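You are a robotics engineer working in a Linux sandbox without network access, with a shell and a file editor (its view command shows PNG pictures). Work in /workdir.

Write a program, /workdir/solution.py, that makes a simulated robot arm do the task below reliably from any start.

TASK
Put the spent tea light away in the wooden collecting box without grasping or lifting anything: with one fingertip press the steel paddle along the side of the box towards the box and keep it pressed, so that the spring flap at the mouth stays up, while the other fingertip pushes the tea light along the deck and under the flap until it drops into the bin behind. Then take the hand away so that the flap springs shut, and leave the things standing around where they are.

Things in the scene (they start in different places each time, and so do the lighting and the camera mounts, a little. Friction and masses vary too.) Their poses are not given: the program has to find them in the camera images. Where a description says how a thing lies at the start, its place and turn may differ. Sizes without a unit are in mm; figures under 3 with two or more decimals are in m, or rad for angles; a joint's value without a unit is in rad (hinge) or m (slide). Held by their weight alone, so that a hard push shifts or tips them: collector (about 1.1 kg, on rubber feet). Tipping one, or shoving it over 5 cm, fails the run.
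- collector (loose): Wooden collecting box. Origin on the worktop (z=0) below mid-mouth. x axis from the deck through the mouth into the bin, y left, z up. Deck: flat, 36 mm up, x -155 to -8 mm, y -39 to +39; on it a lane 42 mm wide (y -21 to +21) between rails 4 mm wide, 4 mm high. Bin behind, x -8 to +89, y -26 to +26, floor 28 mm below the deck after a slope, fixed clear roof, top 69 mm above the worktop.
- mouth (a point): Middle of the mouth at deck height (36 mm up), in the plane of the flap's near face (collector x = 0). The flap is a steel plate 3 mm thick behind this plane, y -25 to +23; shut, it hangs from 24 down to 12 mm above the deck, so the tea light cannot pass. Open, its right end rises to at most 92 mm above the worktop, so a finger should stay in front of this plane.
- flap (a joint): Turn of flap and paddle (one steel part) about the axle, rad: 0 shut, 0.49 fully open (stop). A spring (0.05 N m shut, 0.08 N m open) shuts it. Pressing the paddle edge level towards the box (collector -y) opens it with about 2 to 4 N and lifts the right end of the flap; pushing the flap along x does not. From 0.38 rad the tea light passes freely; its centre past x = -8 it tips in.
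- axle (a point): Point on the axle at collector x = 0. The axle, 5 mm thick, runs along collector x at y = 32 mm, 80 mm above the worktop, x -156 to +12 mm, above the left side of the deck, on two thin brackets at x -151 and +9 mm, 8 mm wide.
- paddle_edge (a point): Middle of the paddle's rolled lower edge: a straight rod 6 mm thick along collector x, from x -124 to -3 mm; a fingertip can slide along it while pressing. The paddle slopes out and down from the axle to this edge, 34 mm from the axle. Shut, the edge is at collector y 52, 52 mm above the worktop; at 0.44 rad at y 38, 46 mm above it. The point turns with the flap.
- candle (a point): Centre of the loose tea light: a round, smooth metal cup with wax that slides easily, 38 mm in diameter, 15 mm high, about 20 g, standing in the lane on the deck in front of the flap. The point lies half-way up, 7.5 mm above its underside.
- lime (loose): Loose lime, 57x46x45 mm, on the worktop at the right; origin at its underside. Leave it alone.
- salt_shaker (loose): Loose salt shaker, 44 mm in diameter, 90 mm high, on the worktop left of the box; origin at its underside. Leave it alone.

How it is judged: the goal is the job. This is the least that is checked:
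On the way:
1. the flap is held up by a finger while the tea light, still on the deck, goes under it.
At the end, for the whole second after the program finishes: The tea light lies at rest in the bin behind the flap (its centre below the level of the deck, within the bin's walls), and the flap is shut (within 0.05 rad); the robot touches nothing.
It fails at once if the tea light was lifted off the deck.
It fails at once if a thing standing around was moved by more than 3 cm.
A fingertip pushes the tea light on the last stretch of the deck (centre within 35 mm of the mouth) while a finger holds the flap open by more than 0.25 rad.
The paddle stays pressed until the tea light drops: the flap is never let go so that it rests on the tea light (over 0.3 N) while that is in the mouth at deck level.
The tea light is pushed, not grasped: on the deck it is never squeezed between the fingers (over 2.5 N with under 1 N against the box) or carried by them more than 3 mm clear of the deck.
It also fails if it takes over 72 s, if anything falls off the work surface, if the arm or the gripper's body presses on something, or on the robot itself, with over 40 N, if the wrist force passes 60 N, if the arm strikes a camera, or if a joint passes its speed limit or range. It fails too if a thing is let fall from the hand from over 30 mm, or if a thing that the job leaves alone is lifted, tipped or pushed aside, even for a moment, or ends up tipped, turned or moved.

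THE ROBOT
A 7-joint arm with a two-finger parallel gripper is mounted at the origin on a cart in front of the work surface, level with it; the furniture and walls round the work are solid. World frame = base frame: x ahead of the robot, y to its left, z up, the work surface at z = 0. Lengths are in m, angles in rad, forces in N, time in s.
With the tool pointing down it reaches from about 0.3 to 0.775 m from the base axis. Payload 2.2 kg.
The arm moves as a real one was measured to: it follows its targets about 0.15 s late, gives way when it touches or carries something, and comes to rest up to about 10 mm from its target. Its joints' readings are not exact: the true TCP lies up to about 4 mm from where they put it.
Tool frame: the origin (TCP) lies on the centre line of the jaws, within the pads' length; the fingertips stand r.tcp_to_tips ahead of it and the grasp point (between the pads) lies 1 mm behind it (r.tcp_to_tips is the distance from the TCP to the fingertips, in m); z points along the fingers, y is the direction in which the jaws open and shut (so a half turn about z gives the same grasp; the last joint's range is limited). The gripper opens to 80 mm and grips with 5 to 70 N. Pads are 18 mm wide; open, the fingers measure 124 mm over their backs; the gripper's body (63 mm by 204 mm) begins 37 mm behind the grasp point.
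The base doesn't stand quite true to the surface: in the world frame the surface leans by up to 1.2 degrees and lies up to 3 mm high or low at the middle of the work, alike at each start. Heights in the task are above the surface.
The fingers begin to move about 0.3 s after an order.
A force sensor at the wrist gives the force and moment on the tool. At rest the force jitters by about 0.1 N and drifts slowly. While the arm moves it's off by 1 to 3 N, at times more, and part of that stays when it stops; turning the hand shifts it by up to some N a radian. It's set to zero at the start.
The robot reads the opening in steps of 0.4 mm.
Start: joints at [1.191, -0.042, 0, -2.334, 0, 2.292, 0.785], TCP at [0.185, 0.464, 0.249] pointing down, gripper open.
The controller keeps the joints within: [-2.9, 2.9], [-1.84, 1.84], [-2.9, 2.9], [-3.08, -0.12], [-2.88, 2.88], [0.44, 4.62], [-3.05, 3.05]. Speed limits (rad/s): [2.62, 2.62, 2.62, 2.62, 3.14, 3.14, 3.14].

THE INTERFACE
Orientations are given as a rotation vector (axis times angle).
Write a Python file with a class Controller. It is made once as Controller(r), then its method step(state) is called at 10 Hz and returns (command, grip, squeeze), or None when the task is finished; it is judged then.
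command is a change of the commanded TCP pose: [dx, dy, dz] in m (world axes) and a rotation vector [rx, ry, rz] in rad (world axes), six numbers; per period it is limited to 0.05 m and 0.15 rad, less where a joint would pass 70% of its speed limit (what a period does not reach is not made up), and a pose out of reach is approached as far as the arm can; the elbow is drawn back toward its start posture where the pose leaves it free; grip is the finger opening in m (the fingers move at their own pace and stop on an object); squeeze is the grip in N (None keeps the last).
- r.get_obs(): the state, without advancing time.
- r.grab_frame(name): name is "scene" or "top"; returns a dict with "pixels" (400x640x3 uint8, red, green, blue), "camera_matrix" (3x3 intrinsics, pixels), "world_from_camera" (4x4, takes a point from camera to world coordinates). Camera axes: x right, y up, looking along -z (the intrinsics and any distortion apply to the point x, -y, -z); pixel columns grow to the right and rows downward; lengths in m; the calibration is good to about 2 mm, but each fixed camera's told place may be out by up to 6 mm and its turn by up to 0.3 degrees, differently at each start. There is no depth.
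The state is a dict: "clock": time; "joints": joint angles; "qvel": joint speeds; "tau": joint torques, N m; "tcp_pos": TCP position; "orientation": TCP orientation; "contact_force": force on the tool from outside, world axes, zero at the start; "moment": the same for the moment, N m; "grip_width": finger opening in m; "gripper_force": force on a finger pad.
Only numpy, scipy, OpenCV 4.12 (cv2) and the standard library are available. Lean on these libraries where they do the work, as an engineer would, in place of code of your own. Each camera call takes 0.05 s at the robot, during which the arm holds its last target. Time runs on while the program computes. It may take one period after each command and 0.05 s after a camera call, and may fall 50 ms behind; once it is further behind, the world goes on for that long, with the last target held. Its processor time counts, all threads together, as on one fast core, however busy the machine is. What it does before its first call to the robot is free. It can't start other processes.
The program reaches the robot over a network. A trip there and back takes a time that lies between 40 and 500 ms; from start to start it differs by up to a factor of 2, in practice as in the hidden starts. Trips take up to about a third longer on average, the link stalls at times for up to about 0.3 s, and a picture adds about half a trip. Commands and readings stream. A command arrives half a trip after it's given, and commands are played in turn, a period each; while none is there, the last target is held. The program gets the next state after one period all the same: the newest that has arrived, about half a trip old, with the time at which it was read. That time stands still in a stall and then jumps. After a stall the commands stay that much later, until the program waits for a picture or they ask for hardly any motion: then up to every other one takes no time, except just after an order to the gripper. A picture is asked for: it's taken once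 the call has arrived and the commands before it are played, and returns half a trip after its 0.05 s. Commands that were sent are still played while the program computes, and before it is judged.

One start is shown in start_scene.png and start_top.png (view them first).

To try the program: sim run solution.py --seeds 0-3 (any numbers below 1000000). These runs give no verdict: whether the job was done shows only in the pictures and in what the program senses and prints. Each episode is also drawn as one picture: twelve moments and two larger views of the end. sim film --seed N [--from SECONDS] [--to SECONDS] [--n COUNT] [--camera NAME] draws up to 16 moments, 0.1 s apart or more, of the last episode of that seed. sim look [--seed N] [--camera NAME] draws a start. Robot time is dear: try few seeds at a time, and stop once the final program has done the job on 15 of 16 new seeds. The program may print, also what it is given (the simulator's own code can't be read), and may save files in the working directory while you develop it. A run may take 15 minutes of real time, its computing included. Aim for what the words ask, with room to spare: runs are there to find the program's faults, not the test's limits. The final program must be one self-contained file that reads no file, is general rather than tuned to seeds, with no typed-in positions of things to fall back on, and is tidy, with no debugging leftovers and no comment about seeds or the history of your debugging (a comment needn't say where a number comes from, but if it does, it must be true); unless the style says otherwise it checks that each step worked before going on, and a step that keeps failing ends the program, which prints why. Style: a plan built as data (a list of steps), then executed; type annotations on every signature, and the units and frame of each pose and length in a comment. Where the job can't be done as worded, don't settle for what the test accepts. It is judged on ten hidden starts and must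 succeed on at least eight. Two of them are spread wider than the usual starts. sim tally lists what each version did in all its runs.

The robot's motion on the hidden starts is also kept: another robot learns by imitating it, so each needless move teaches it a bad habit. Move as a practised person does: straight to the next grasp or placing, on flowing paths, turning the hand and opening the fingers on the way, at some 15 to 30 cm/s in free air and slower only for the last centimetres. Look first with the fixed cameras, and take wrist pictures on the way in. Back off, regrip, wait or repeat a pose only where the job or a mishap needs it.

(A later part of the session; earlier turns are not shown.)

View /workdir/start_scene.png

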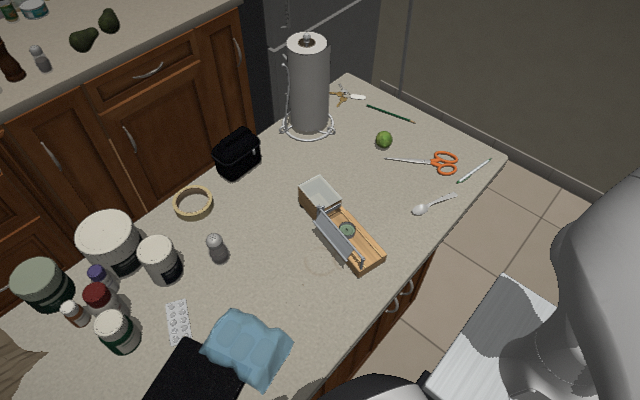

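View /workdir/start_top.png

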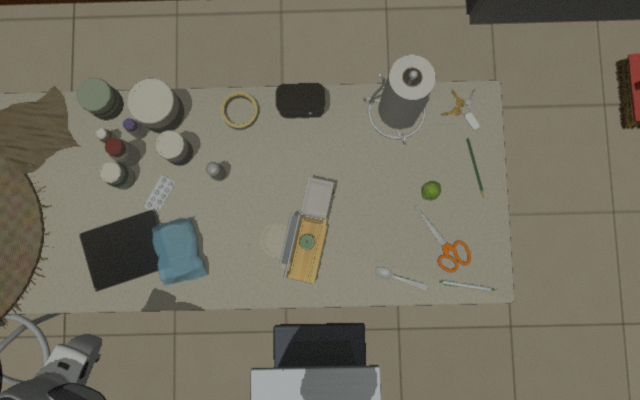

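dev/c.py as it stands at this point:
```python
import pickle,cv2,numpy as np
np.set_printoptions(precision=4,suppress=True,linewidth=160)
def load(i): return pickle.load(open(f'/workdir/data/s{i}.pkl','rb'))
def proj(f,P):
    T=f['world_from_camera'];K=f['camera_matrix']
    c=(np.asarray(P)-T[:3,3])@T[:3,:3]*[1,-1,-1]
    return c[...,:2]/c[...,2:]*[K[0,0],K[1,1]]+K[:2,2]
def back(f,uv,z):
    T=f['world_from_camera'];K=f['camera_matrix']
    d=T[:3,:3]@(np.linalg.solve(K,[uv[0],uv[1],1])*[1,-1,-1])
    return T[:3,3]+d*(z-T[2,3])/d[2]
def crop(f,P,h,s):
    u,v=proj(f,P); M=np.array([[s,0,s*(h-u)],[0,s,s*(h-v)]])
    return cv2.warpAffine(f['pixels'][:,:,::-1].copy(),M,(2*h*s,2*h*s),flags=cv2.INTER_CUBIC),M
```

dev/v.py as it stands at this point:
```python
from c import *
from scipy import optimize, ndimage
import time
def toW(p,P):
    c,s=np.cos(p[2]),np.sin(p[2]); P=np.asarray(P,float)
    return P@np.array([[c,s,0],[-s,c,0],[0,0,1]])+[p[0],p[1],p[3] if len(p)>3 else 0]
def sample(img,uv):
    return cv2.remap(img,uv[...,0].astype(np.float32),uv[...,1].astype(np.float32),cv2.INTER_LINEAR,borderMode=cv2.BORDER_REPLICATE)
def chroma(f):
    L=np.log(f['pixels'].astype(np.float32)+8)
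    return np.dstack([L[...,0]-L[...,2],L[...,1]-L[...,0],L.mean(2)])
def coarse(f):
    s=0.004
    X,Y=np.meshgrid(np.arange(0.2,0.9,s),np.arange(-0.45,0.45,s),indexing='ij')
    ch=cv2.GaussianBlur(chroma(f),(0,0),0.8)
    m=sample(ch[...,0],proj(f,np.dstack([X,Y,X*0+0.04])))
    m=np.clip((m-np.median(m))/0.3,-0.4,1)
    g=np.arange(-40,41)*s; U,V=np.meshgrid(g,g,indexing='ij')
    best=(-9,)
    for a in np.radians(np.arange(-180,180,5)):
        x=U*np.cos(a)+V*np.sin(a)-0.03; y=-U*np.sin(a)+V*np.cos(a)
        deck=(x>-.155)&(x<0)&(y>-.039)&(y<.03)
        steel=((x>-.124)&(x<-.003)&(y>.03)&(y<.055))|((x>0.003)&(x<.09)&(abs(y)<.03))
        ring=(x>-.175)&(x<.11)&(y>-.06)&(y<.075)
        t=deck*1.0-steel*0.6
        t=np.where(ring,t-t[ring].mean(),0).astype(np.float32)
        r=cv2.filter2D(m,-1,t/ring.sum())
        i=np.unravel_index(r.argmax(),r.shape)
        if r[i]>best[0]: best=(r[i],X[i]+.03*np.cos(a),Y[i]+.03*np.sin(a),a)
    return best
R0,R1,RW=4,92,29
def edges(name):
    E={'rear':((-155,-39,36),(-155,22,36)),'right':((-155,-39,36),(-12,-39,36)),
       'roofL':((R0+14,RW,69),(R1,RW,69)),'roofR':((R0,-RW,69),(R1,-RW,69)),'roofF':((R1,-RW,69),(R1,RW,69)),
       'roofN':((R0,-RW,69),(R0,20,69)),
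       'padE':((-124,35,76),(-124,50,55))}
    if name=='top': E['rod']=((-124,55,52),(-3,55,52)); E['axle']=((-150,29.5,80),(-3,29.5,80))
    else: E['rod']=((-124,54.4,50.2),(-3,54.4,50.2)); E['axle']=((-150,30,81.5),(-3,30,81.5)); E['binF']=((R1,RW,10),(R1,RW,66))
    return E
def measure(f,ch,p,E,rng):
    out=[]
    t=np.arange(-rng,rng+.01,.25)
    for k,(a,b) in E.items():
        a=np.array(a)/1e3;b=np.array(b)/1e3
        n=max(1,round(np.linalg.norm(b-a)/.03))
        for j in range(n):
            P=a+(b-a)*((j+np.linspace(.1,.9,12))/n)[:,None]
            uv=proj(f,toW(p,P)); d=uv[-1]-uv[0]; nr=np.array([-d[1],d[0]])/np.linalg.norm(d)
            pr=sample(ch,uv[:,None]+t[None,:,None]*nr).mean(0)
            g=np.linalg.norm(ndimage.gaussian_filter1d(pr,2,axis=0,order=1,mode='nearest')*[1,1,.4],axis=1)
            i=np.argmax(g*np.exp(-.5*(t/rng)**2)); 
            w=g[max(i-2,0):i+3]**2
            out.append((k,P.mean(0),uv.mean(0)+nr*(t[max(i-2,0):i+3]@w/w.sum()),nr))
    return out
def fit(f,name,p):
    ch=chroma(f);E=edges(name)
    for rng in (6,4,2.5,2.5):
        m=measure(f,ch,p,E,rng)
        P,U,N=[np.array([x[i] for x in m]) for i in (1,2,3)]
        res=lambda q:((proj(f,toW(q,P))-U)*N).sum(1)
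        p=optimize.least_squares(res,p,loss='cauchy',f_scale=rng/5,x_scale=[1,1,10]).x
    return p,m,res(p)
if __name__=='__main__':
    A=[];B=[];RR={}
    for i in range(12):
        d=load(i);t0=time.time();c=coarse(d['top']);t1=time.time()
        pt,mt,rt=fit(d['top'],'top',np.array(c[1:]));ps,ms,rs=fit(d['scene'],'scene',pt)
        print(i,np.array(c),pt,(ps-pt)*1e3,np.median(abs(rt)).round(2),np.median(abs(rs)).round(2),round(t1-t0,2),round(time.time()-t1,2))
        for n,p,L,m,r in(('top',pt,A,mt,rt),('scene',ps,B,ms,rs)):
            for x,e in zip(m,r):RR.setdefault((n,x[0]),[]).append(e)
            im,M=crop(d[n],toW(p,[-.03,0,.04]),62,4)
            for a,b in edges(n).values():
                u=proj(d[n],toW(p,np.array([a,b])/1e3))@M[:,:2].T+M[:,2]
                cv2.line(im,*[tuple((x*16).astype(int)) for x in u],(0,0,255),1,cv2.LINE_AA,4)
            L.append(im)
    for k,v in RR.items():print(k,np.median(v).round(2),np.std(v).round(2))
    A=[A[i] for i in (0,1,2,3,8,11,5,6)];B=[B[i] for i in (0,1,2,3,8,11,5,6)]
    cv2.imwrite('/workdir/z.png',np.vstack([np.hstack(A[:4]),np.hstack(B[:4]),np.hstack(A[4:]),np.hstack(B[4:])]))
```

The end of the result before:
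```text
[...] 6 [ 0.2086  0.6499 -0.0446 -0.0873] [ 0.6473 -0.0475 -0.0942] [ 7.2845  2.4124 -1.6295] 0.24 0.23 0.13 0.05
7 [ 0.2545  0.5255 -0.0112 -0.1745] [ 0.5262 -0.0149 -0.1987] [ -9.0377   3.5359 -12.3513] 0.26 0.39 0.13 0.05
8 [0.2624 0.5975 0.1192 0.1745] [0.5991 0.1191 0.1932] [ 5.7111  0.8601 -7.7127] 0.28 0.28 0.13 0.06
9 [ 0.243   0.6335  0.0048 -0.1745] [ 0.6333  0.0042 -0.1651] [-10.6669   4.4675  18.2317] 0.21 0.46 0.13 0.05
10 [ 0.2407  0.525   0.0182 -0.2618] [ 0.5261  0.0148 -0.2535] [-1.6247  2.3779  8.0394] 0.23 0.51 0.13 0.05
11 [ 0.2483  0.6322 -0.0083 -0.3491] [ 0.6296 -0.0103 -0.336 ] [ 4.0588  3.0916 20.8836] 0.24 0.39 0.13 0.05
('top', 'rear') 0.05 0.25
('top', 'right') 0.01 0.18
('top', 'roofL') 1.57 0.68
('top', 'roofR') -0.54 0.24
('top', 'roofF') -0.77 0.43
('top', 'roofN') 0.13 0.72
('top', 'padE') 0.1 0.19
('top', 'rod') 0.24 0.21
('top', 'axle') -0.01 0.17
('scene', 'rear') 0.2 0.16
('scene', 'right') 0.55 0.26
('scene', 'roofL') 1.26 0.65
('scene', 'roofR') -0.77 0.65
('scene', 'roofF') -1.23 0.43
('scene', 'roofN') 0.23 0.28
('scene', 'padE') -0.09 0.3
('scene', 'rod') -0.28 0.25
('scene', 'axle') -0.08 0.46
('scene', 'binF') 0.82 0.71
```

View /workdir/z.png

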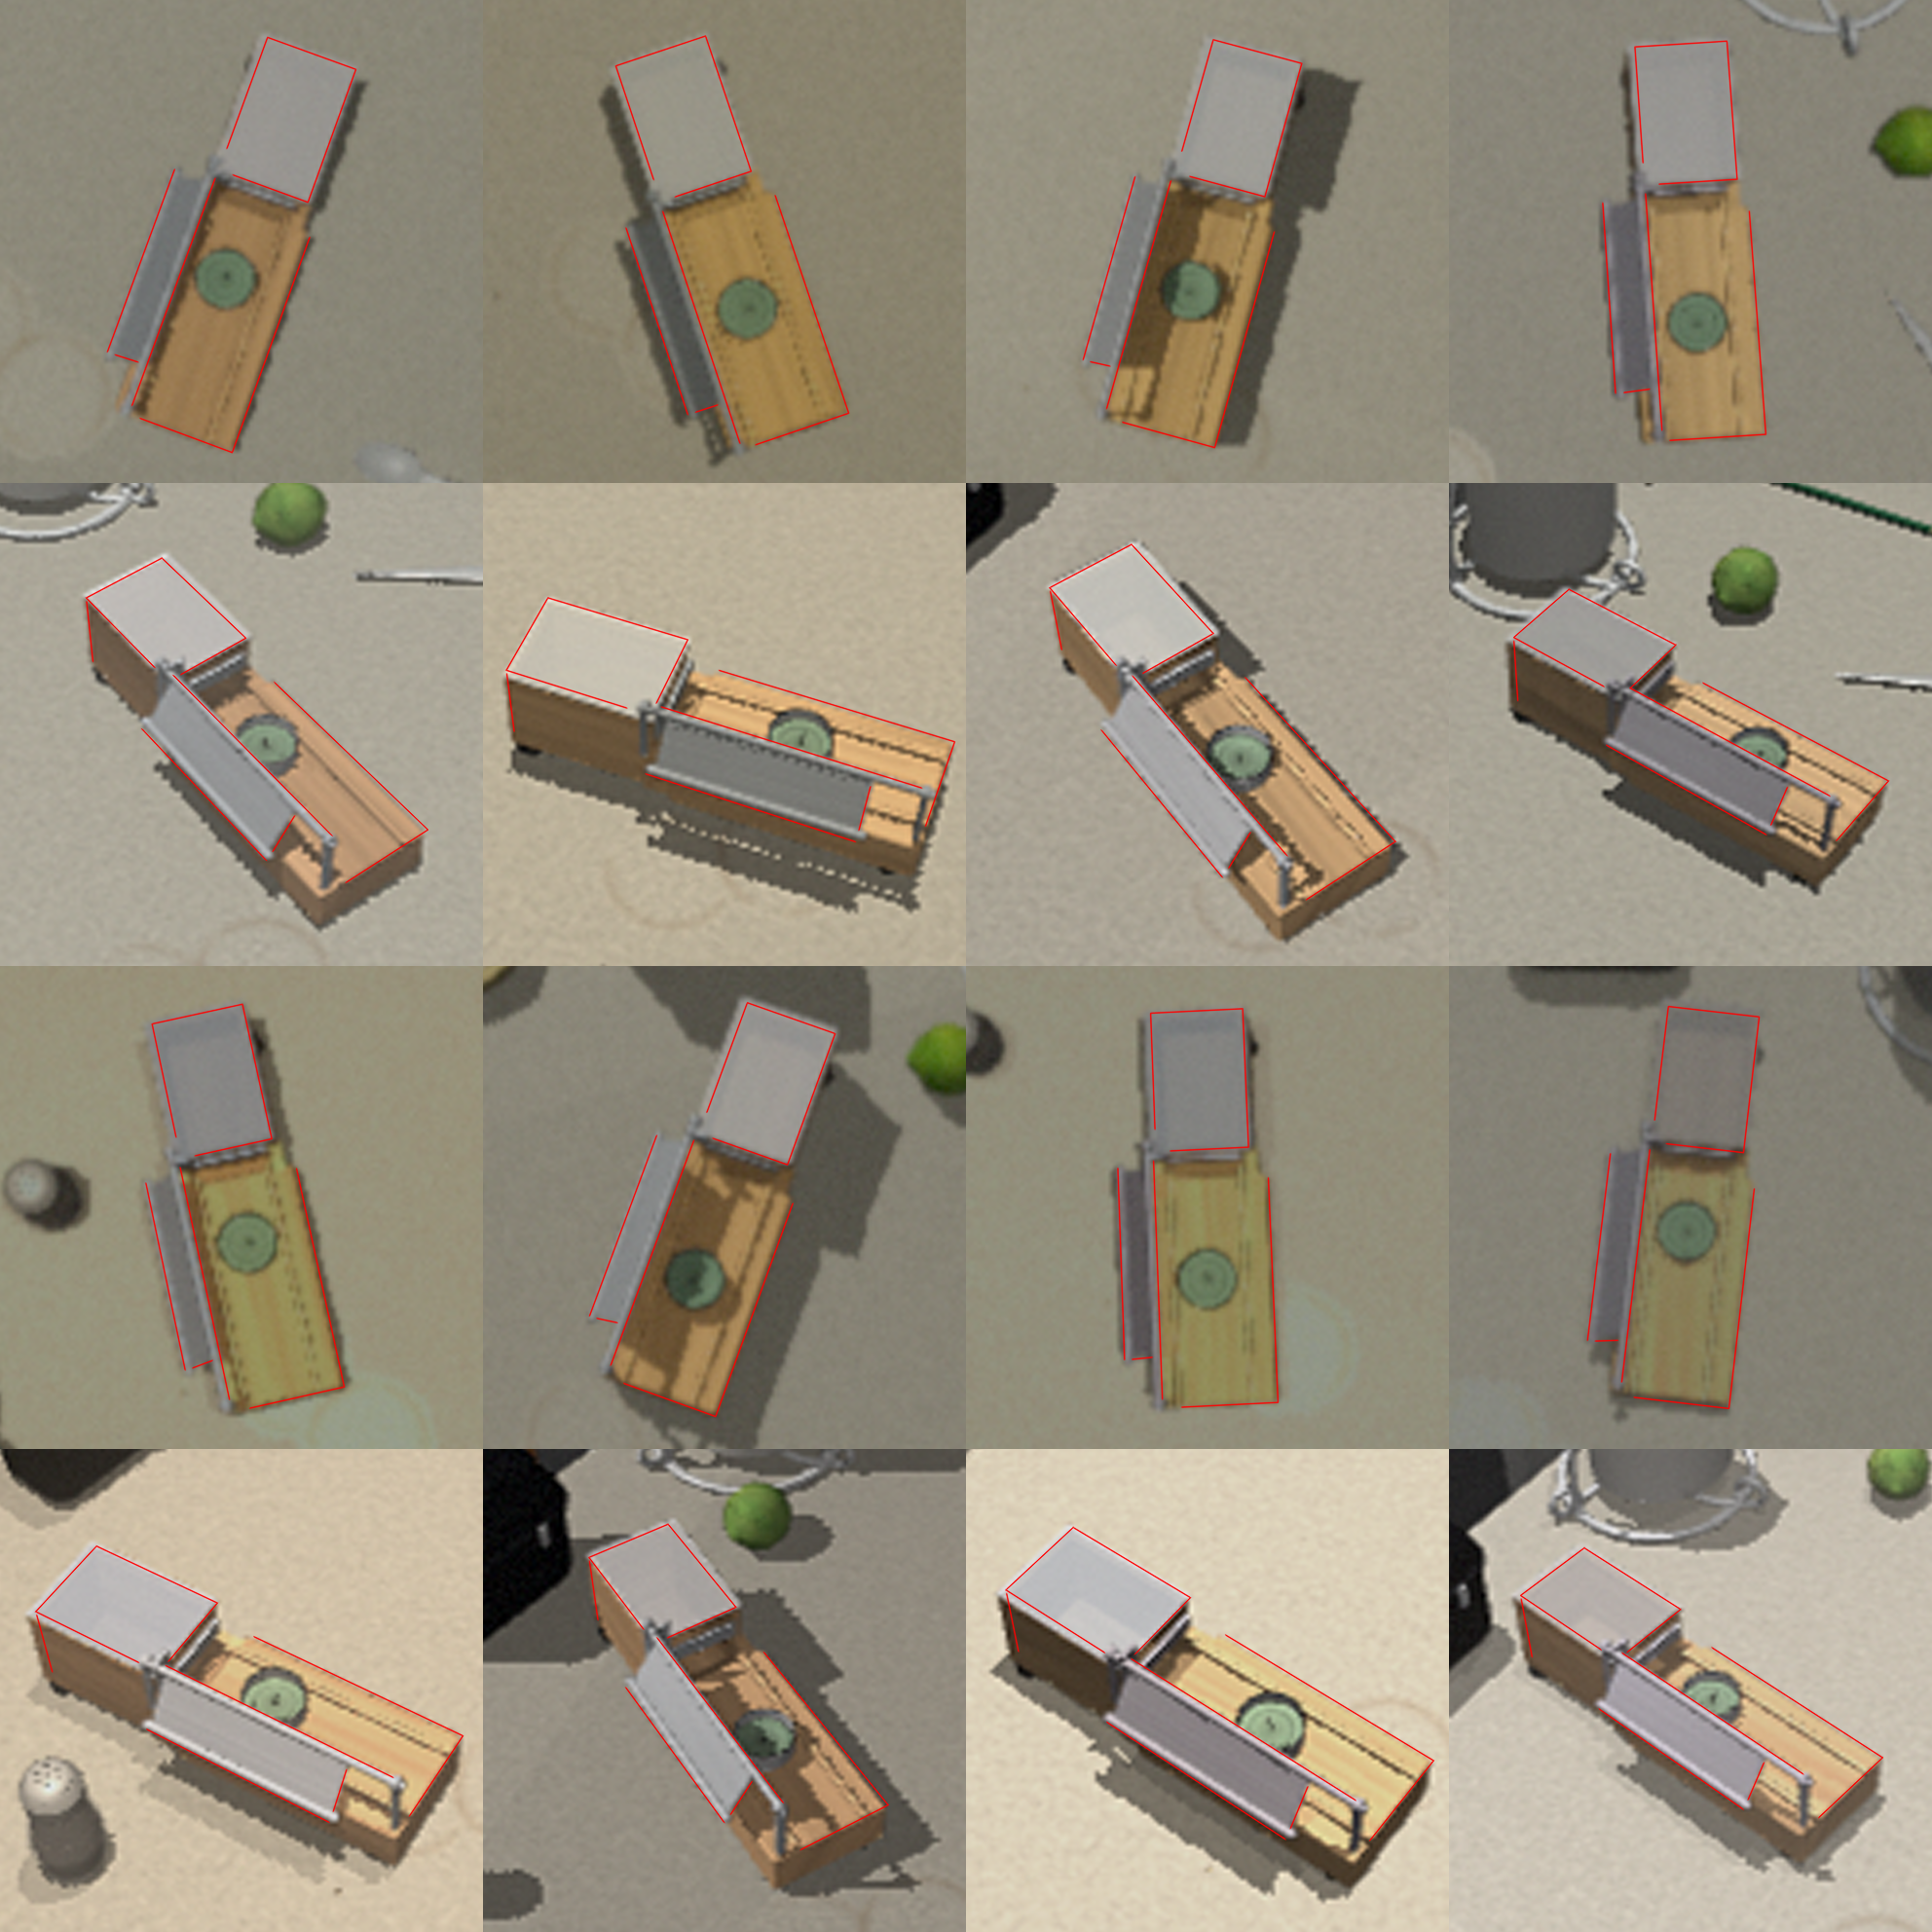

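```bash
cd /workdir/dev; sed -i 's/R0,R1,RW=4,92,29/R0,R1,RW=4,95,32/' v.py; python3 v.py; python3 - <<'E'
c=open('c.py').read(); v=open('v.py').read().replace('from c import *','').split("if __name__")[0]
open('base.txt','w').write(c+v)
E
cat base.txt - > t1.py <<'E'
from scipy.spatial.transform import Rotation as Ro
class Controller:
    def __init__(s,r): s.r=r; s.g=s.run(); s.log=[]; s.pics=[]; s.w=.08
    def step(s,st):
        s.st=st
        try: p,R=next(s.g)
        except StopIteration:
            pickle.dump(dict(log=s.log,pics=s.pics,box=s.box),open('/workdir/data/t1_%d.pkl'%(s.box[0][0]*1000),'wb')); return None
        c=np.r_[p-s.p,(R*s.R.inv()).as_rotvec()]; s.p,s.R=p,R
        s.log.append((st,p,R.as_rotvec(),s.w))
        return c,s.w,20.
    def pic(s):
        d={n:s.r.grab_frame(n) for n in('scene','top')}; d['st']=s.r.get_obs(); s.pics.append(d); return d
    def mv(s,p,R,T,via=None):
        p0,R0=s.p,s.R; n=round(T*10)
        for i in range(1,n+1):
            u=i/n;u=u*u*(3-2*u)
            m=(p0+p)/2 if via is None else via
            yield (1-u)**2*p0+2*u*(1-u)*m+u*u*p, Ro.from_rotvec((R*R0.inv()).as_rotvec()*u)*R0
    def run(s):
        s.p=s.st['tcp_pos'].copy(); s.R=Ro.from_rotvec(s.st['orientation'])
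        d=s.pic(); pt=fit(d['top'],'top',np.array(coarse(d['top'])[1:]))[0]; ps=fit(d['scene'],'scene',pt)[0]; s.box=(pt,ps); b=(pt+ps)/2
        R=Ro.from_euler('z',b[2])*Ro.from_euler('x',np.pi); s.w=.064
        yield from s.mv(toW(b,[-.105,.03,.12]),R,3,toW(b,[-.105,.03,.24]))
        yield from s.mv(s.p,R,1); s.pic()
        yield from s.mv(toW(b,[-.105,.03,.075]),R,1)
        yield from s.mv(s.p,R,.8); s.pic()
        yield from s.mv(toW(b,[-.105,.03,.16]),R,1)
        yield from s.mv(s.p,R,.6)
        for ax in range(3):
            p0=s.p; e=np.eye(3)[ax]
            for i in list(range(1,13))+list(range(11,-13,-1)): yield p0+e*i*.001,R
        yield from s.mv(s.p,R,.6)
E
cd ..; sim run dev/t1.py --seeds 8; ls data pics
```

```text
0 [ 0.2518  0.5482 -0.0923 -0.3491] [ 0.5478 -0.0896 -0.3435] [-10.805    0.5664  -0.8868] 0.04 0.25 0.15 0.05
1 [0.2604 0.5082 0.0323 0.3491] [0.5098 0.0293 0.3129] [ 5.0655 -2.9654 -8.0026] 0.08 0.29 0.14 0.05
2 [ 0.258   0.581   0.0342 -0.2618] [ 0.5779  0.0305 -0.285 ] [-10.8926   8.1476  -1.3333] 0.23 0.25 0.14 0.05
3 [ 0.2425  0.61   -0.138   0.    ] [ 0.6071 -0.1326  0.0582] [  1.7023   5.5392 -11.1051] 0.05 0.27 0.14 0.05
4 [ 0.2486  0.529   0.0142 -0.2618] [ 0.5283  0.0099 -0.2929] [ 3.2078 -1.2991 -2.2756] 0.06 0.27 0.14 0.05
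5 [0.2603 0.5419 0.0966 0.0873] [0.5415 0.0917 0.0385] [ 3.9417  1.0413 -4.641 ] 0.06 0.28 0.15 0.05
6 [ 0.2086  0.6499 -0.0446 -0.0873] [ 0.65   -0.0469 -0.0838] [ 4.5217  1.9651 -9.7746] 0.2 0.27 0.14 0.05
7 [ 0.2545  0.5255 -0.0112 -0.1745] [ 0.5254 -0.014  -0.1912] [-8.5511  3.9992 -8.8711] 0.23 0.24 0.14 0.05
8 [0.2624 0.5975 0.1192 0.1745] [0.5985 0.1199 0.2041] [  6.2329   0.7595 -10.7906] 0.21 0.23 0.14 0.05
9 [ 0.243   0.6335  0.0048 -0.1745] [ 0.6333  0.0054 -0.1522] [-11.2366   1.7831  -8.791 ] 0.23 0.2 0.14 0.05
10 [ 0.2407  0.525   0.0182 -0.2618] [ 0.5256  0.0158 -0.2445] [-1.5769  0.5626 -9.3753] 0.11 0.25 0.14 0.05
11 [ 0.2483  0.6322 -0.0083 -0.3491] [ 0.6301 -0.0094 -0.3256] [ 2.804   0.9158 -4.5072] 0.21 0.22 0.14 0.05
('top', 'rear') -0.03 0.29
('top', 'right') 0.01 0.16
('top', 'roofL') 0.01 0.19
('top', 'roofR') 0.02 0.29
('top', 'roofF') 0.04 0.24
('top', 'roofN') 0.04 0.95
('top', 'padE') -0.23 0.2
('top', 'rod') 0.03 0.16
('top', 'axle') -0.06 0.13
('scene', 'rear') 0.02 0.24
('scene', 'right') 0.52 0.21
('scene', 'roofL') 0.26 0.11
('scene', 'roofR') -0.03 0.12
('scene', 'roofF') -0.33 0.31
('scene', 'roofN') 0.12 0.12
('scene', 'padE') -0.11 0.21
('scene', 'rod') -0.27 0.16
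('scene', 'axle') -0.11 0.36
('scene', 'binF') -0.21 0.24
seed 8: ran (22.63 s, 0.2 s of it while the program computed)
  peaks (forces smoothed over 0.04 s; joint_speed as a share of its limit): {'wrist_N': 2.78, 'joint_speed': 0.15}
seed 8 drawn, picture: /workdir/pics/film_13_8.png
1 run
data:
s0.pkl
s1.pkl
s10.pkl
s11.pkl
s2.pkl
s3.pkl
s4.pkl
s5.pkl
s6.pkl
s7.pkl
s8.pkl
s9.pkl
t1_598.pkl

pics:
film_13_8.png
```

View /workdir/pics/film_13_8.png

```bash
cd /workdir/dev; python3 -c "
from v import *
from scipy.spatial.transform import Rotation as Ro
D=pickle.load(open('../data/t1_598.pkl','rb'));b=D['box'][0]
cv2.imwrite('../z.png',np.vstack([np.hstack([crop(d[n],toW(b,[-.08,0.02,.1]),95,5)[0] for d in D['pics'][1:]]) for n in ('scene','top')]))
for i,(st,p,R,w) in enumerate(D['log']):
  if i%2==0: print(i,round(st['clock'],2),(p*1e3).round(1),((st['tcp_pos']-p)*1e3).round(1),((Ro.from_rotvec(st['orientation'])*Ro.from_rotvec(R).inv()).as_rotvec()*1e3).round(0),st['contact_force'].round(1),st['moment'].round(2),round(st['grip_width'],4))
"; python3 -c "import matplotlib"
```

View /workdir/z.png

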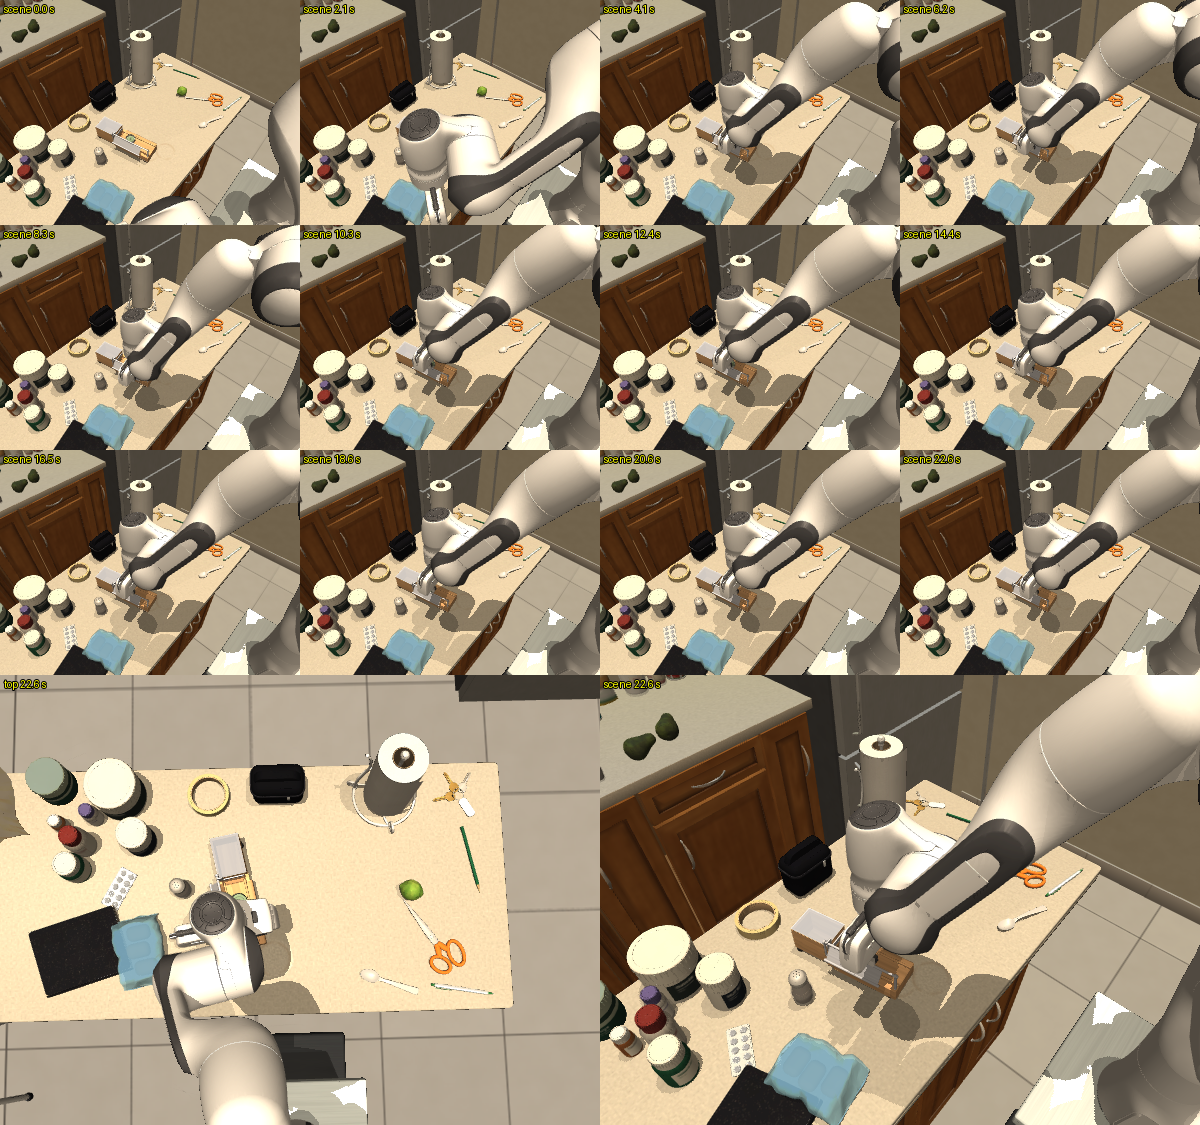

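```text
0 0.0 [187.  461.1 248.3] [-2.   2.2  0.1] [-0.  0.  3.] [0. 0. 0.] [-0.  0. -0.] 0.0805
2 0.99 [201.9 444.8 247.8] [-17.   18.5   0.6] [-0.  0. 28.] [-0. -0. -0.] [ 0.   -0.01  0.  ] 0.0805
4 1.18 [228.9 415.6 246.5] [-43.3  47.2   1.7] [-1.  0. 72.] [0.2 0.9 0.1] [0.04 0.05 0.01] 0.0805
6 1.39 [264.  377.4 243.9] [-65.3  75.5   0.4] [ -8.   5. 105.] [-0.6  0.2 -0.6] [0.09 0.06 0.  ] 0.073
8 1.59 [303.6 334.4 239.5] [-76.9  92.3   2. ] [-15.  14. 135.] [-0.1  1.4 -0. ] [ 0.08  0.   -0.01] 0.0643
10 1.78 [344.  290.6 232.9] [-84.1  99.1   7.9] [-17.  22. 165.] [ 0.9  1.  -0.4] [ 0.06 -0.02 -0.  ] 0.0639
12 1.99 [382.2 249.1 223.7] [-82.5  93.8  14.2] [-18.  27. 183.] [-0.  -0.  -0.4] [ 0.03 -0.04 -0.01] 0.0639
14 2.19 [415.8 212.6 212.1] [-76.9  85.   20.2] [-13.  27. 198.] [0.  0.1 0.5] [ 0.03 -0.08 -0.01] 0.0639
16 2.2 [443.4 182.6 198.2] [-102.9  113.    33.9] [-11.  28. 292.] [0.1 0.  0.2] [ 0.02 -0.07 -0.01] 0.0639
18 2.59 [464.2 160.  182.8] [-67.9  63.1  37.5] [  1.  17. 234.] [ 0.9 -1.5 -0.6] [-0.2  -0.16 -0.04] 0.0639
20 2.79 [478.4 144.6 166.6] [-70.6  67.4  48. ] [ -1.  10. 289.] [-1.2  0.9  0.1] [ 0.18  0.07 -0.  ] 0.0639
22 2.99 [486.9 135.4 151. ] [-49.6  39.3  50.8] [-10.   6. 264.] [-1.3 -0.7  0.2] [-0.07 -0.07 -0.03] 0.0639
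24 3.19 [491.1 130.8 137.2] [-34.   23.6  48.1] [-10.   9. 247.] [-0.8  2.2 -0.9] [ 0.03 -0.04 -0.02] 0.0639
26 3.39 [492.5 129.3 126.6] [-21.3  10.5  42. ] [-10.  11. 215.] [0.5 0.5 0.2] [ 0.02 -0.05 -0.01] 0.0639
28 3.59 [492.8 129.  120.8] [-13.    1.9  32.3] [-12.  13. 163.] [-0.8  1.2  1. ] [ 0.02 -0.05 -0.01] 0.0639
30 3.79 [492.8 129.  120. ] [-9.  -1.3 19.2] [-13.  14. 103.] [0.1 1.1 0.5] [ 0.04 -0.04 -0.03] 0.0639
32 3.99 [492.8 129.  120. ] [-7.3 -2.3  8.7] [-14.  14.  56.] [-0.6  2.1 -0. ] [ 0.05 -0.03 -0.01] 0.0639
34 4.19 [492.8 129.  120. ] [-6.6 -2.2  3. ] [-14.  14.  29.] [-1.   1.3 -0.2] [ 0.04 -0.04 -0.02] 0.0639
36 4.38 [492.8 129.  120. ] [-6.1 -1.7  2.3] [-10.  14.  19.] [-0.8  2.   0. ] [ 0.05 -0.04 -0.03] 0.0639
38 4.58 [492.8 129.  120. ] [-5.8 -1.3  2.2] [-7. 15. 15.] [-0.8  1.7  0.1] [ 0.03 -0.04 -0.02] 0.0639
40 4.78 [492.8 129.  118.7] [-5.8 -0.9  3.2] [-3. 16. 12.] [-0.6  1.8 -0.2] [ 0.03 -0.03 -0.03] 0.0639
42 5.83 [492.8 129.  110.3] [-5.7  0.1 11.2] [ 5. 18.  6.] [-0.6  1.5  0.2] [ 0.02 -0.04 -0.01] 0.0639
44 6.03 [492.8 129.   97.5] [-5.7  0.2 23.9] [ 5. 18.  6.] [-0.8  1.   0.1] [ 0.02 -0.05 -0.02] 0.0639
46 6.22 [492.8 129.   84.7] [-5.9  0.2 32.5] [ 5. 19.  6.] [-0.9  1.7  0.9] [ 0.02 -0.04 -0.02] 0.0639
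48 6.42 [492.8 129.   76.3] [-6.5 -0.4 28.1] [ 2. 20.  6.] [-0.7  1.5  0. ] [ 0.03 -0.04 -0.02] 0.0639
50 6.62 [492.8 129.   75. ] [-7.2 -0.9 15.3] [-1. 19.  7.] [-0.1  2.8  0.3] [ 0.03 -0.05 -0.02] 0.0639
52 6.83 [492.8 129.   75. ] [-7.3 -1.   5.5] [-2. 18.  7.] [-0.9  1.7 -0.1] [ 0.03 -0.04 -0.03] 0.0639
54 7.02 [492.8 129.   75. ] [-6.4 -0.7  2.4] [-1. 17.  6.] [-0.7  1.8 -0.2] [ 0.02 -0.04 -0.02] 0.0639
56 7.22 [492.8 129.   75. ] [-5.8 -0.3  2.7] [ 2. 17.  5.] [-1.1  1.6 -0.1] [ 0.03 -0.05 -0.02] 0.0639
58 7.42 [492.8 129.   77.4] [-5.9 -0.3  0.2] [ 2. 17.  5.] [-0.9  1.5  0.2] [ 0.02 -0.04 -0.01] 0.0639
60 8.3 [492.8 129.   93.4] [ -5.8  -0.3 -15.9] [ 2. 17.  5.] [-0.4  1.8 -0.2] [ 0.02 -0.04 -0.02] 0.0639
62 8.49 [492.8 129.  117.5] [ -5.2  -0.1 -39.7] [ 2. 16.  5.] [-0.8  2.  -0.3] [ 0.02 -0.02 -0.02] 0.0639
64 8.7 [492.8 129.  141.6] [  0.2   1.1 -58.5] [3. 3. 5.] [-0.2  1.7 -1. ] [ 0.02 -0.02 -0.02] 0.0639
66 8.9 [492.8 129.  157.6] [  5.4   2.9 -53.6] [  8. -15.   6.] [ 0.6  2.5 -1.1] [ 0.02 -0.01 -0.03] 0.0639
68 9.1 [492.8 129.  160. ] [  6.1   3.3 -27.8] [ 12. -16.   6.] [-1.1  0.7  0.9] [ 0.01  0.   -0.02] 0.0639
70 9.3 [492.8 129.  160. ] [ 4.9  3.1 -7.9] [ 14. -14.   6.] [-0.5  2.   1.1] [ 0.01  0.01 -0.02] 0.0639
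72 9.5 [492.8 129.  160. ] [ 3.8  2.9 -2.5] [ 13. -11.   6.] [-0.9  2.2 -0. ] [ 0.01 -0.02 -0.02] 0.0639
74 9.7 [493.8 129.  160. ] [ 2.2  2.7 -3. ] [13. -9.  6.] [-0.8  1.6 -0.4] [-0.    0.   -0.03] 0.0639
76 9.9 [495.8 129.  160. ] [ 0.2  2.7 -3. ] [13. -9.  6.] [-0.6  1.5  0.1] [ 0.   -0.   -0.02] 0.0639
78 10.1 [497.8 129.  160. ] [-1.8  2.6 -3. ] [13. -9.  6.] [-0.8  1.8  0.1] [ 0.   -0.01 -0.01] 0.0639
80 10.3 [499.8 129.  160. ] [-3.6  2.1 -3. ] [13. -9.  5.] [-0.7  1.7  0.1] [ 0.   -0.01 -0.03] 0.0639
82 10.5 [501.8 129.  160. ] [-5.1  1.7 -2.7] [ 13. -10.   5.] [-0.9  1.9 -0.4] [-0.   -0.   -0.02] 0.0639
84 10.7 [503.8 129.  160. ] [-5.5  1.7 -1.5] [ 14. -13.   4.] [-0.8  1.9  0.1] [ 0.   -0.   -0.02] 0.0639
86 10.9 [503.8 129.  160. ] [-4.2  1.5 -0.4] [ 15. -15.   4.] [-0.8  1.6 -0.4] [ 0.    0.01 -0.03] 0.0639
88 11.02 [501.8 129.  160. ] [-1.5  1.4  0.2] [ 15. -16.   4.] [-0.6  2.1 -0. ] [ 0.    0.01 -0.02] 0.0639
90 11.3 [499.8 129.  160. ] [1.7 1.2 1.3] [ 15. -16.   3.] [-0.6  1.7  0. ] [-0.    0.01 -0.03] 0.0639
92 11.5 [497.8 129.  160. ] [3.4 1.5 1.1] [ 15. -15.   4.] [-0.6  1.7 -0.4] [ 0.    0.   -0.02] 0.0639
94 11.7 [495.8 129.  160. ] [5.  1.8 1. ] [ 15. -14.   5.] [-0.7  1.4  0.1] [ 0.    0.   -0.02] 0.0639
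96 11.9 [493.8 129.  160. ] [6.4 2.2 0.7] [ 14. -12.   6.] [-1.   1.5  0.2] [ 0.   -0.01 -0.02] 0.0639
98 12.1 [491.8 129.  160. ] [ 7.1  2.3 -0.3] [14. -9.  6.] [-0.8  1.8  0. ] [ 0.01 -0.01 -0.02] 0.0639
100 12.3 [489.8 129.  160. ] [ 7.6  2.5 -1.4] [13. -7.  6.] [-1.   1.8  0.2] [ 0.01 -0.   -0.02] 0.0639
102 12.5 [487.8 129.  160. ] [ 8.2  2.6 -2.5] [12. -4.  6.] [-0.3  1.6  0.3] [ 0.01 -0.   -0.02] 0.0639
104 12.68 [485.8 129.  160. ] [ 8.9  2.8 -3.5] [11. -1.  6.] [-1.1  1.6 -0.3] [ 0.   -0.02 -0.02] 0.0639
106 12.9 [483.8 129.  160. ] [ 9.4  2.9 -4.6] [11.  2.  6.] [-0.2  1.7 -0.2] [ 0.01 -0.02 -0.02] 0.0639
108 13.09 [481.8 129.  160. ] [ 9.7  3.  -5. ] [10.  3.  6.] [-0.3  1.7 -0.2] [ 0.01 -0.03 -0.02] 0.0639
110 13.3 [480.8 130.  160. ] [ 8.5  1.9 -4.8] [10.  5.  6.] [-0.2  2.2  0.3] [ 0.01 -0.02 -0.02] 0.0639
112 13.5 [480.8 132.  160. ] [ 6.2 -0.1 -4.6] [10.  6.  6.] [-0.5  1.5 -0.1] [ 0.02 -0.03 -0.03] 0.0639
114 13.7 [480.8 134.  160. ] [ 4.1 -2.2 -4.6] [9. 8. 6.] [-0.8  1.7 -0. ] [ 0.01 -0.03 -0.02] 0.0639
116 13.89 [480.8 136.  160. ] [ 2.9 -3.3 -4.3] [9. 8. 6.] [-0.6  1.8  0.1] [ 0.01 -0.03 -0.02] 0.0639
118 14.1 [480.8 138.  160. ] [ 2.3 -3.3 -4.3] [10.  8.  6.] [-0.9  2.1 -0.2] [ 0.01 -0.03 -0.02] 0.0639
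120 14.29 [480.8 140.  160. ] [ 1.9 -3.7 -4.3] [10.  8.  6.] [-0.5  1.7 -0.2] [ 0.   -0.02 -0.02] 0.0639
122 14.5 [480.8 140.  160. ] [ 1.4 -1.9 -4.3] [10.  8.  6.] [-0.5  1.6 -0.2] [ 0.01 -0.02 -0.02] 0.0639
124 14.69 [480.8 138.  160. ] [ 0.9  1.7 -4.3] [10.  8.  5.] [-0.5  1.2  0. ] [ 0.01 -0.02 -0.02] 0.0639
126 14.89 [480.8 136.  160. ] [ 0.4  5.3 -4.3] [10.  8.  5.] [-1.   1.3 -0.6] [ 0.01 -0.03 -0.02] 0.0639
128 15.1 [480.8 134.  160. ] [ 0.3  7.8 -4.3] [10.  8.  5.] [-0.6  1.4 -0.1] [-0.   -0.03 -0.02] 0.0639
130 15.3 [480.8 132.  160. ] [ 0.5  9.2 -4.3] [10.  8.  4.] [-0.7  1.8 -0.2] [ 0.02 -0.03 -0.02] 0.0639
132 15.5 [480.8 130.  160. ] [ 1.   9.3 -4.3] [10.  8.  0.] [-0.8  1.8  0.6] [ 0.01 -0.03 -0.02] 0.0639
134 15.69 [480.8 128.  160. ] [ 1.5  9.7 -4.3] [10.  8. -3.] [-0.4  1.4 -0.3] [ 0.01 -0.02 -0.02] 0.0639
136 15.9 [480.8 126.  160. ] [ 2.   9.9 -4.3] [ 9.  8. -6.] [-0.5  1.4  0.2] [ 0.01 -0.03 -0.02] 0.0639
138 16.1 [480.8 124.  160. ] [ 2.4 10.2 -4.3] [ 9.  8. -9.] [-1.   2.1 -0.2] [ 0.01 -0.03 -0.02] 0.0639
140 16.29 [480.8 122.  160. ] [ 2.5 10.5 -4.5] [  8.   8. -11.] [-0.9  1.7 -0.2] [ 0.01 -0.02 -0.03] 0.0639
142 16.49 [480.8 120.  160. ] [ 2.4 10.6 -4.4] [  8.   8. -14.] [-0.8  2.2 -0.2] [ 0.01 -0.03 -0.02] 0.0639
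144 16.7 [480.8 118.  160. ] [ 2.3 10.6 -4.4] [  8.   9. -17.] [-0.7  1.9 -0. ] [ 0.01 -0.03 -0.02] 0.0639
146 16.89 [480.8 117.  161. ] [ 2.3  9.7 -5.4] [  7.   9. -20.] [-0.8  2.1  0. ] [ 0.01 -0.03 -0.02] 0.0639
148 17.09 [480.8 117.  163. ] [ 2.3  7.7 -7.4] [  7.   9. -20.] [-1.   2.1  0.6] [ 0.01 -0.03 -0.02] 0.0639
150 17.28 [480.8 117.  165. ] [ 2.3  5.7 -9.4] [  7.  10. -20.] [-0.5  1.9  0. ] [ 0.01 -0.04 -0.02] 0.0639
152 17.5 [480.8 117.  167. ] [  2.6   4.7 -10.4] [  7.   8. -20.] [-1.   1.1 -0. ] [ 0.02 -0.03 -0.01] 0.0639
154 17.6 [480.8 117.  169. ] [  3.    4.8 -11.4] [  8.   6. -20.] [-1.1  1.5 -0.1] [ 0.02 -0.03 -0.02] 0.0639
156 17.88 [480.8 117.  171. ] [  3.5   4.9 -10.5] [  9.   1. -20.] [-1.1  1.9 -0.2] [ 0.01 -0.01 -0.02] 0.0639
158 18.1 [480.8 117.  171. ] [ 4.   5.1 -8.5] [ 10.  -3. -20.] [-0.7  1.8 -0. ] [ 0.01 -0.01 -0.02] 0.0639
160 18.29 [480.8 117.  169. ] [ 4.4  5.2 -4.7] [ 11.  -7. -19.] [-0.4  1.8  0.2] [ 0.01 -0.01 -0.02] 0.0639
162 18.5 [480.8 117.  167. ] [ 4.5  5.2 -0.7] [ 11.  -8. -19.] [-0.7  1.8 -0. ] [ 0.01 -0.01 -0.03] 0.0639
164 18.7 [480.8 117.  165. ] [4.  5.  1.7] [ 11.  -7. -19.] [-0.3  1.7 -0.2] [ 0.01 -0.01 -0.02] 0.0639
166 18.9 [480.8 117.  163. ] [2.6 4.6 2.5] [ 10.  -4. -19.] [-0.7  1.8  0. ] [ 0.01  0.   -0.02] 0.0639
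168 19.1 [480.8 117.  161. ] [1.6 4.3 3.6] [ 10.  -2. -20.] [-1.1  1.6  0.4] [ 0.01 -0.01 -0.02] 0.0639
170 19.29 [480.8 117.  159. ] [0.6 4.  4.8] [  9.   0. -20.] [-0.8  1.6  0.3] [ 0.01 -0.02 -0.03] 0.0639
172 19.5 [480.8 117.  157. ] [-0.6  3.6  5.9] [  8.   3. -20.] [-0.7  1.7  0. ] [ 0.01 -0.02 -0.02] 0.0639
174 19.7 [480.8 117.  155. ] [-1.6  3.3  7. ] [  8.   5. -20.] [-0.8  2.4  0.4] [ 0.01 -0.02 -0.02] 0.0639
176 19.9 [480.8 117.  153. ] [-2.6  3.   8. ] [  7.   7. -20.] [-0.9  1.8  0.4] [ 0.01 -0.02 -0.02] 0.0639
178 20.1 [480.8 117.  151. ] [-3.3  2.8  8.3] [  6.  11. -20.] [-0.7  1.8  0.3] [ 0.02 -0.03 -0.02] 0.0639
180 20.29 [480.8 117.  149. ] [-4.   2.6  8.4] [  5.  14. -20.] [-0.5  1.9  0.4] [ 0.02 -0.03 -0.02] 0.0639
182 20.5 [480.8 117.  148. ] [-4.7  2.4  7.5] [  4.  18. -20.] [-1.   1.8  0.3] [ 0.02 -0.04 -0.02] 0.0639
184 20.7 [480.8 117.  148. ] [-4.8  2.3  5.6] [  4.  20. -20.] [-0.6  1.5  0.1] [ 0.02 -0.05 -0.03] 0.0639
186 20.89 [480.8 117.  148. ] [-4.7  2.3  3.7] [  3.  20. -20.] [-0.8  1.8  0.2] [ 0.02 -0.04 -0.02] 0.0639
Traceback (most recent call last):
  File "<string>", line 1, in <module>
    import matplotlib
ModuleNotFoundError: No module named 'matplotlib'
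```

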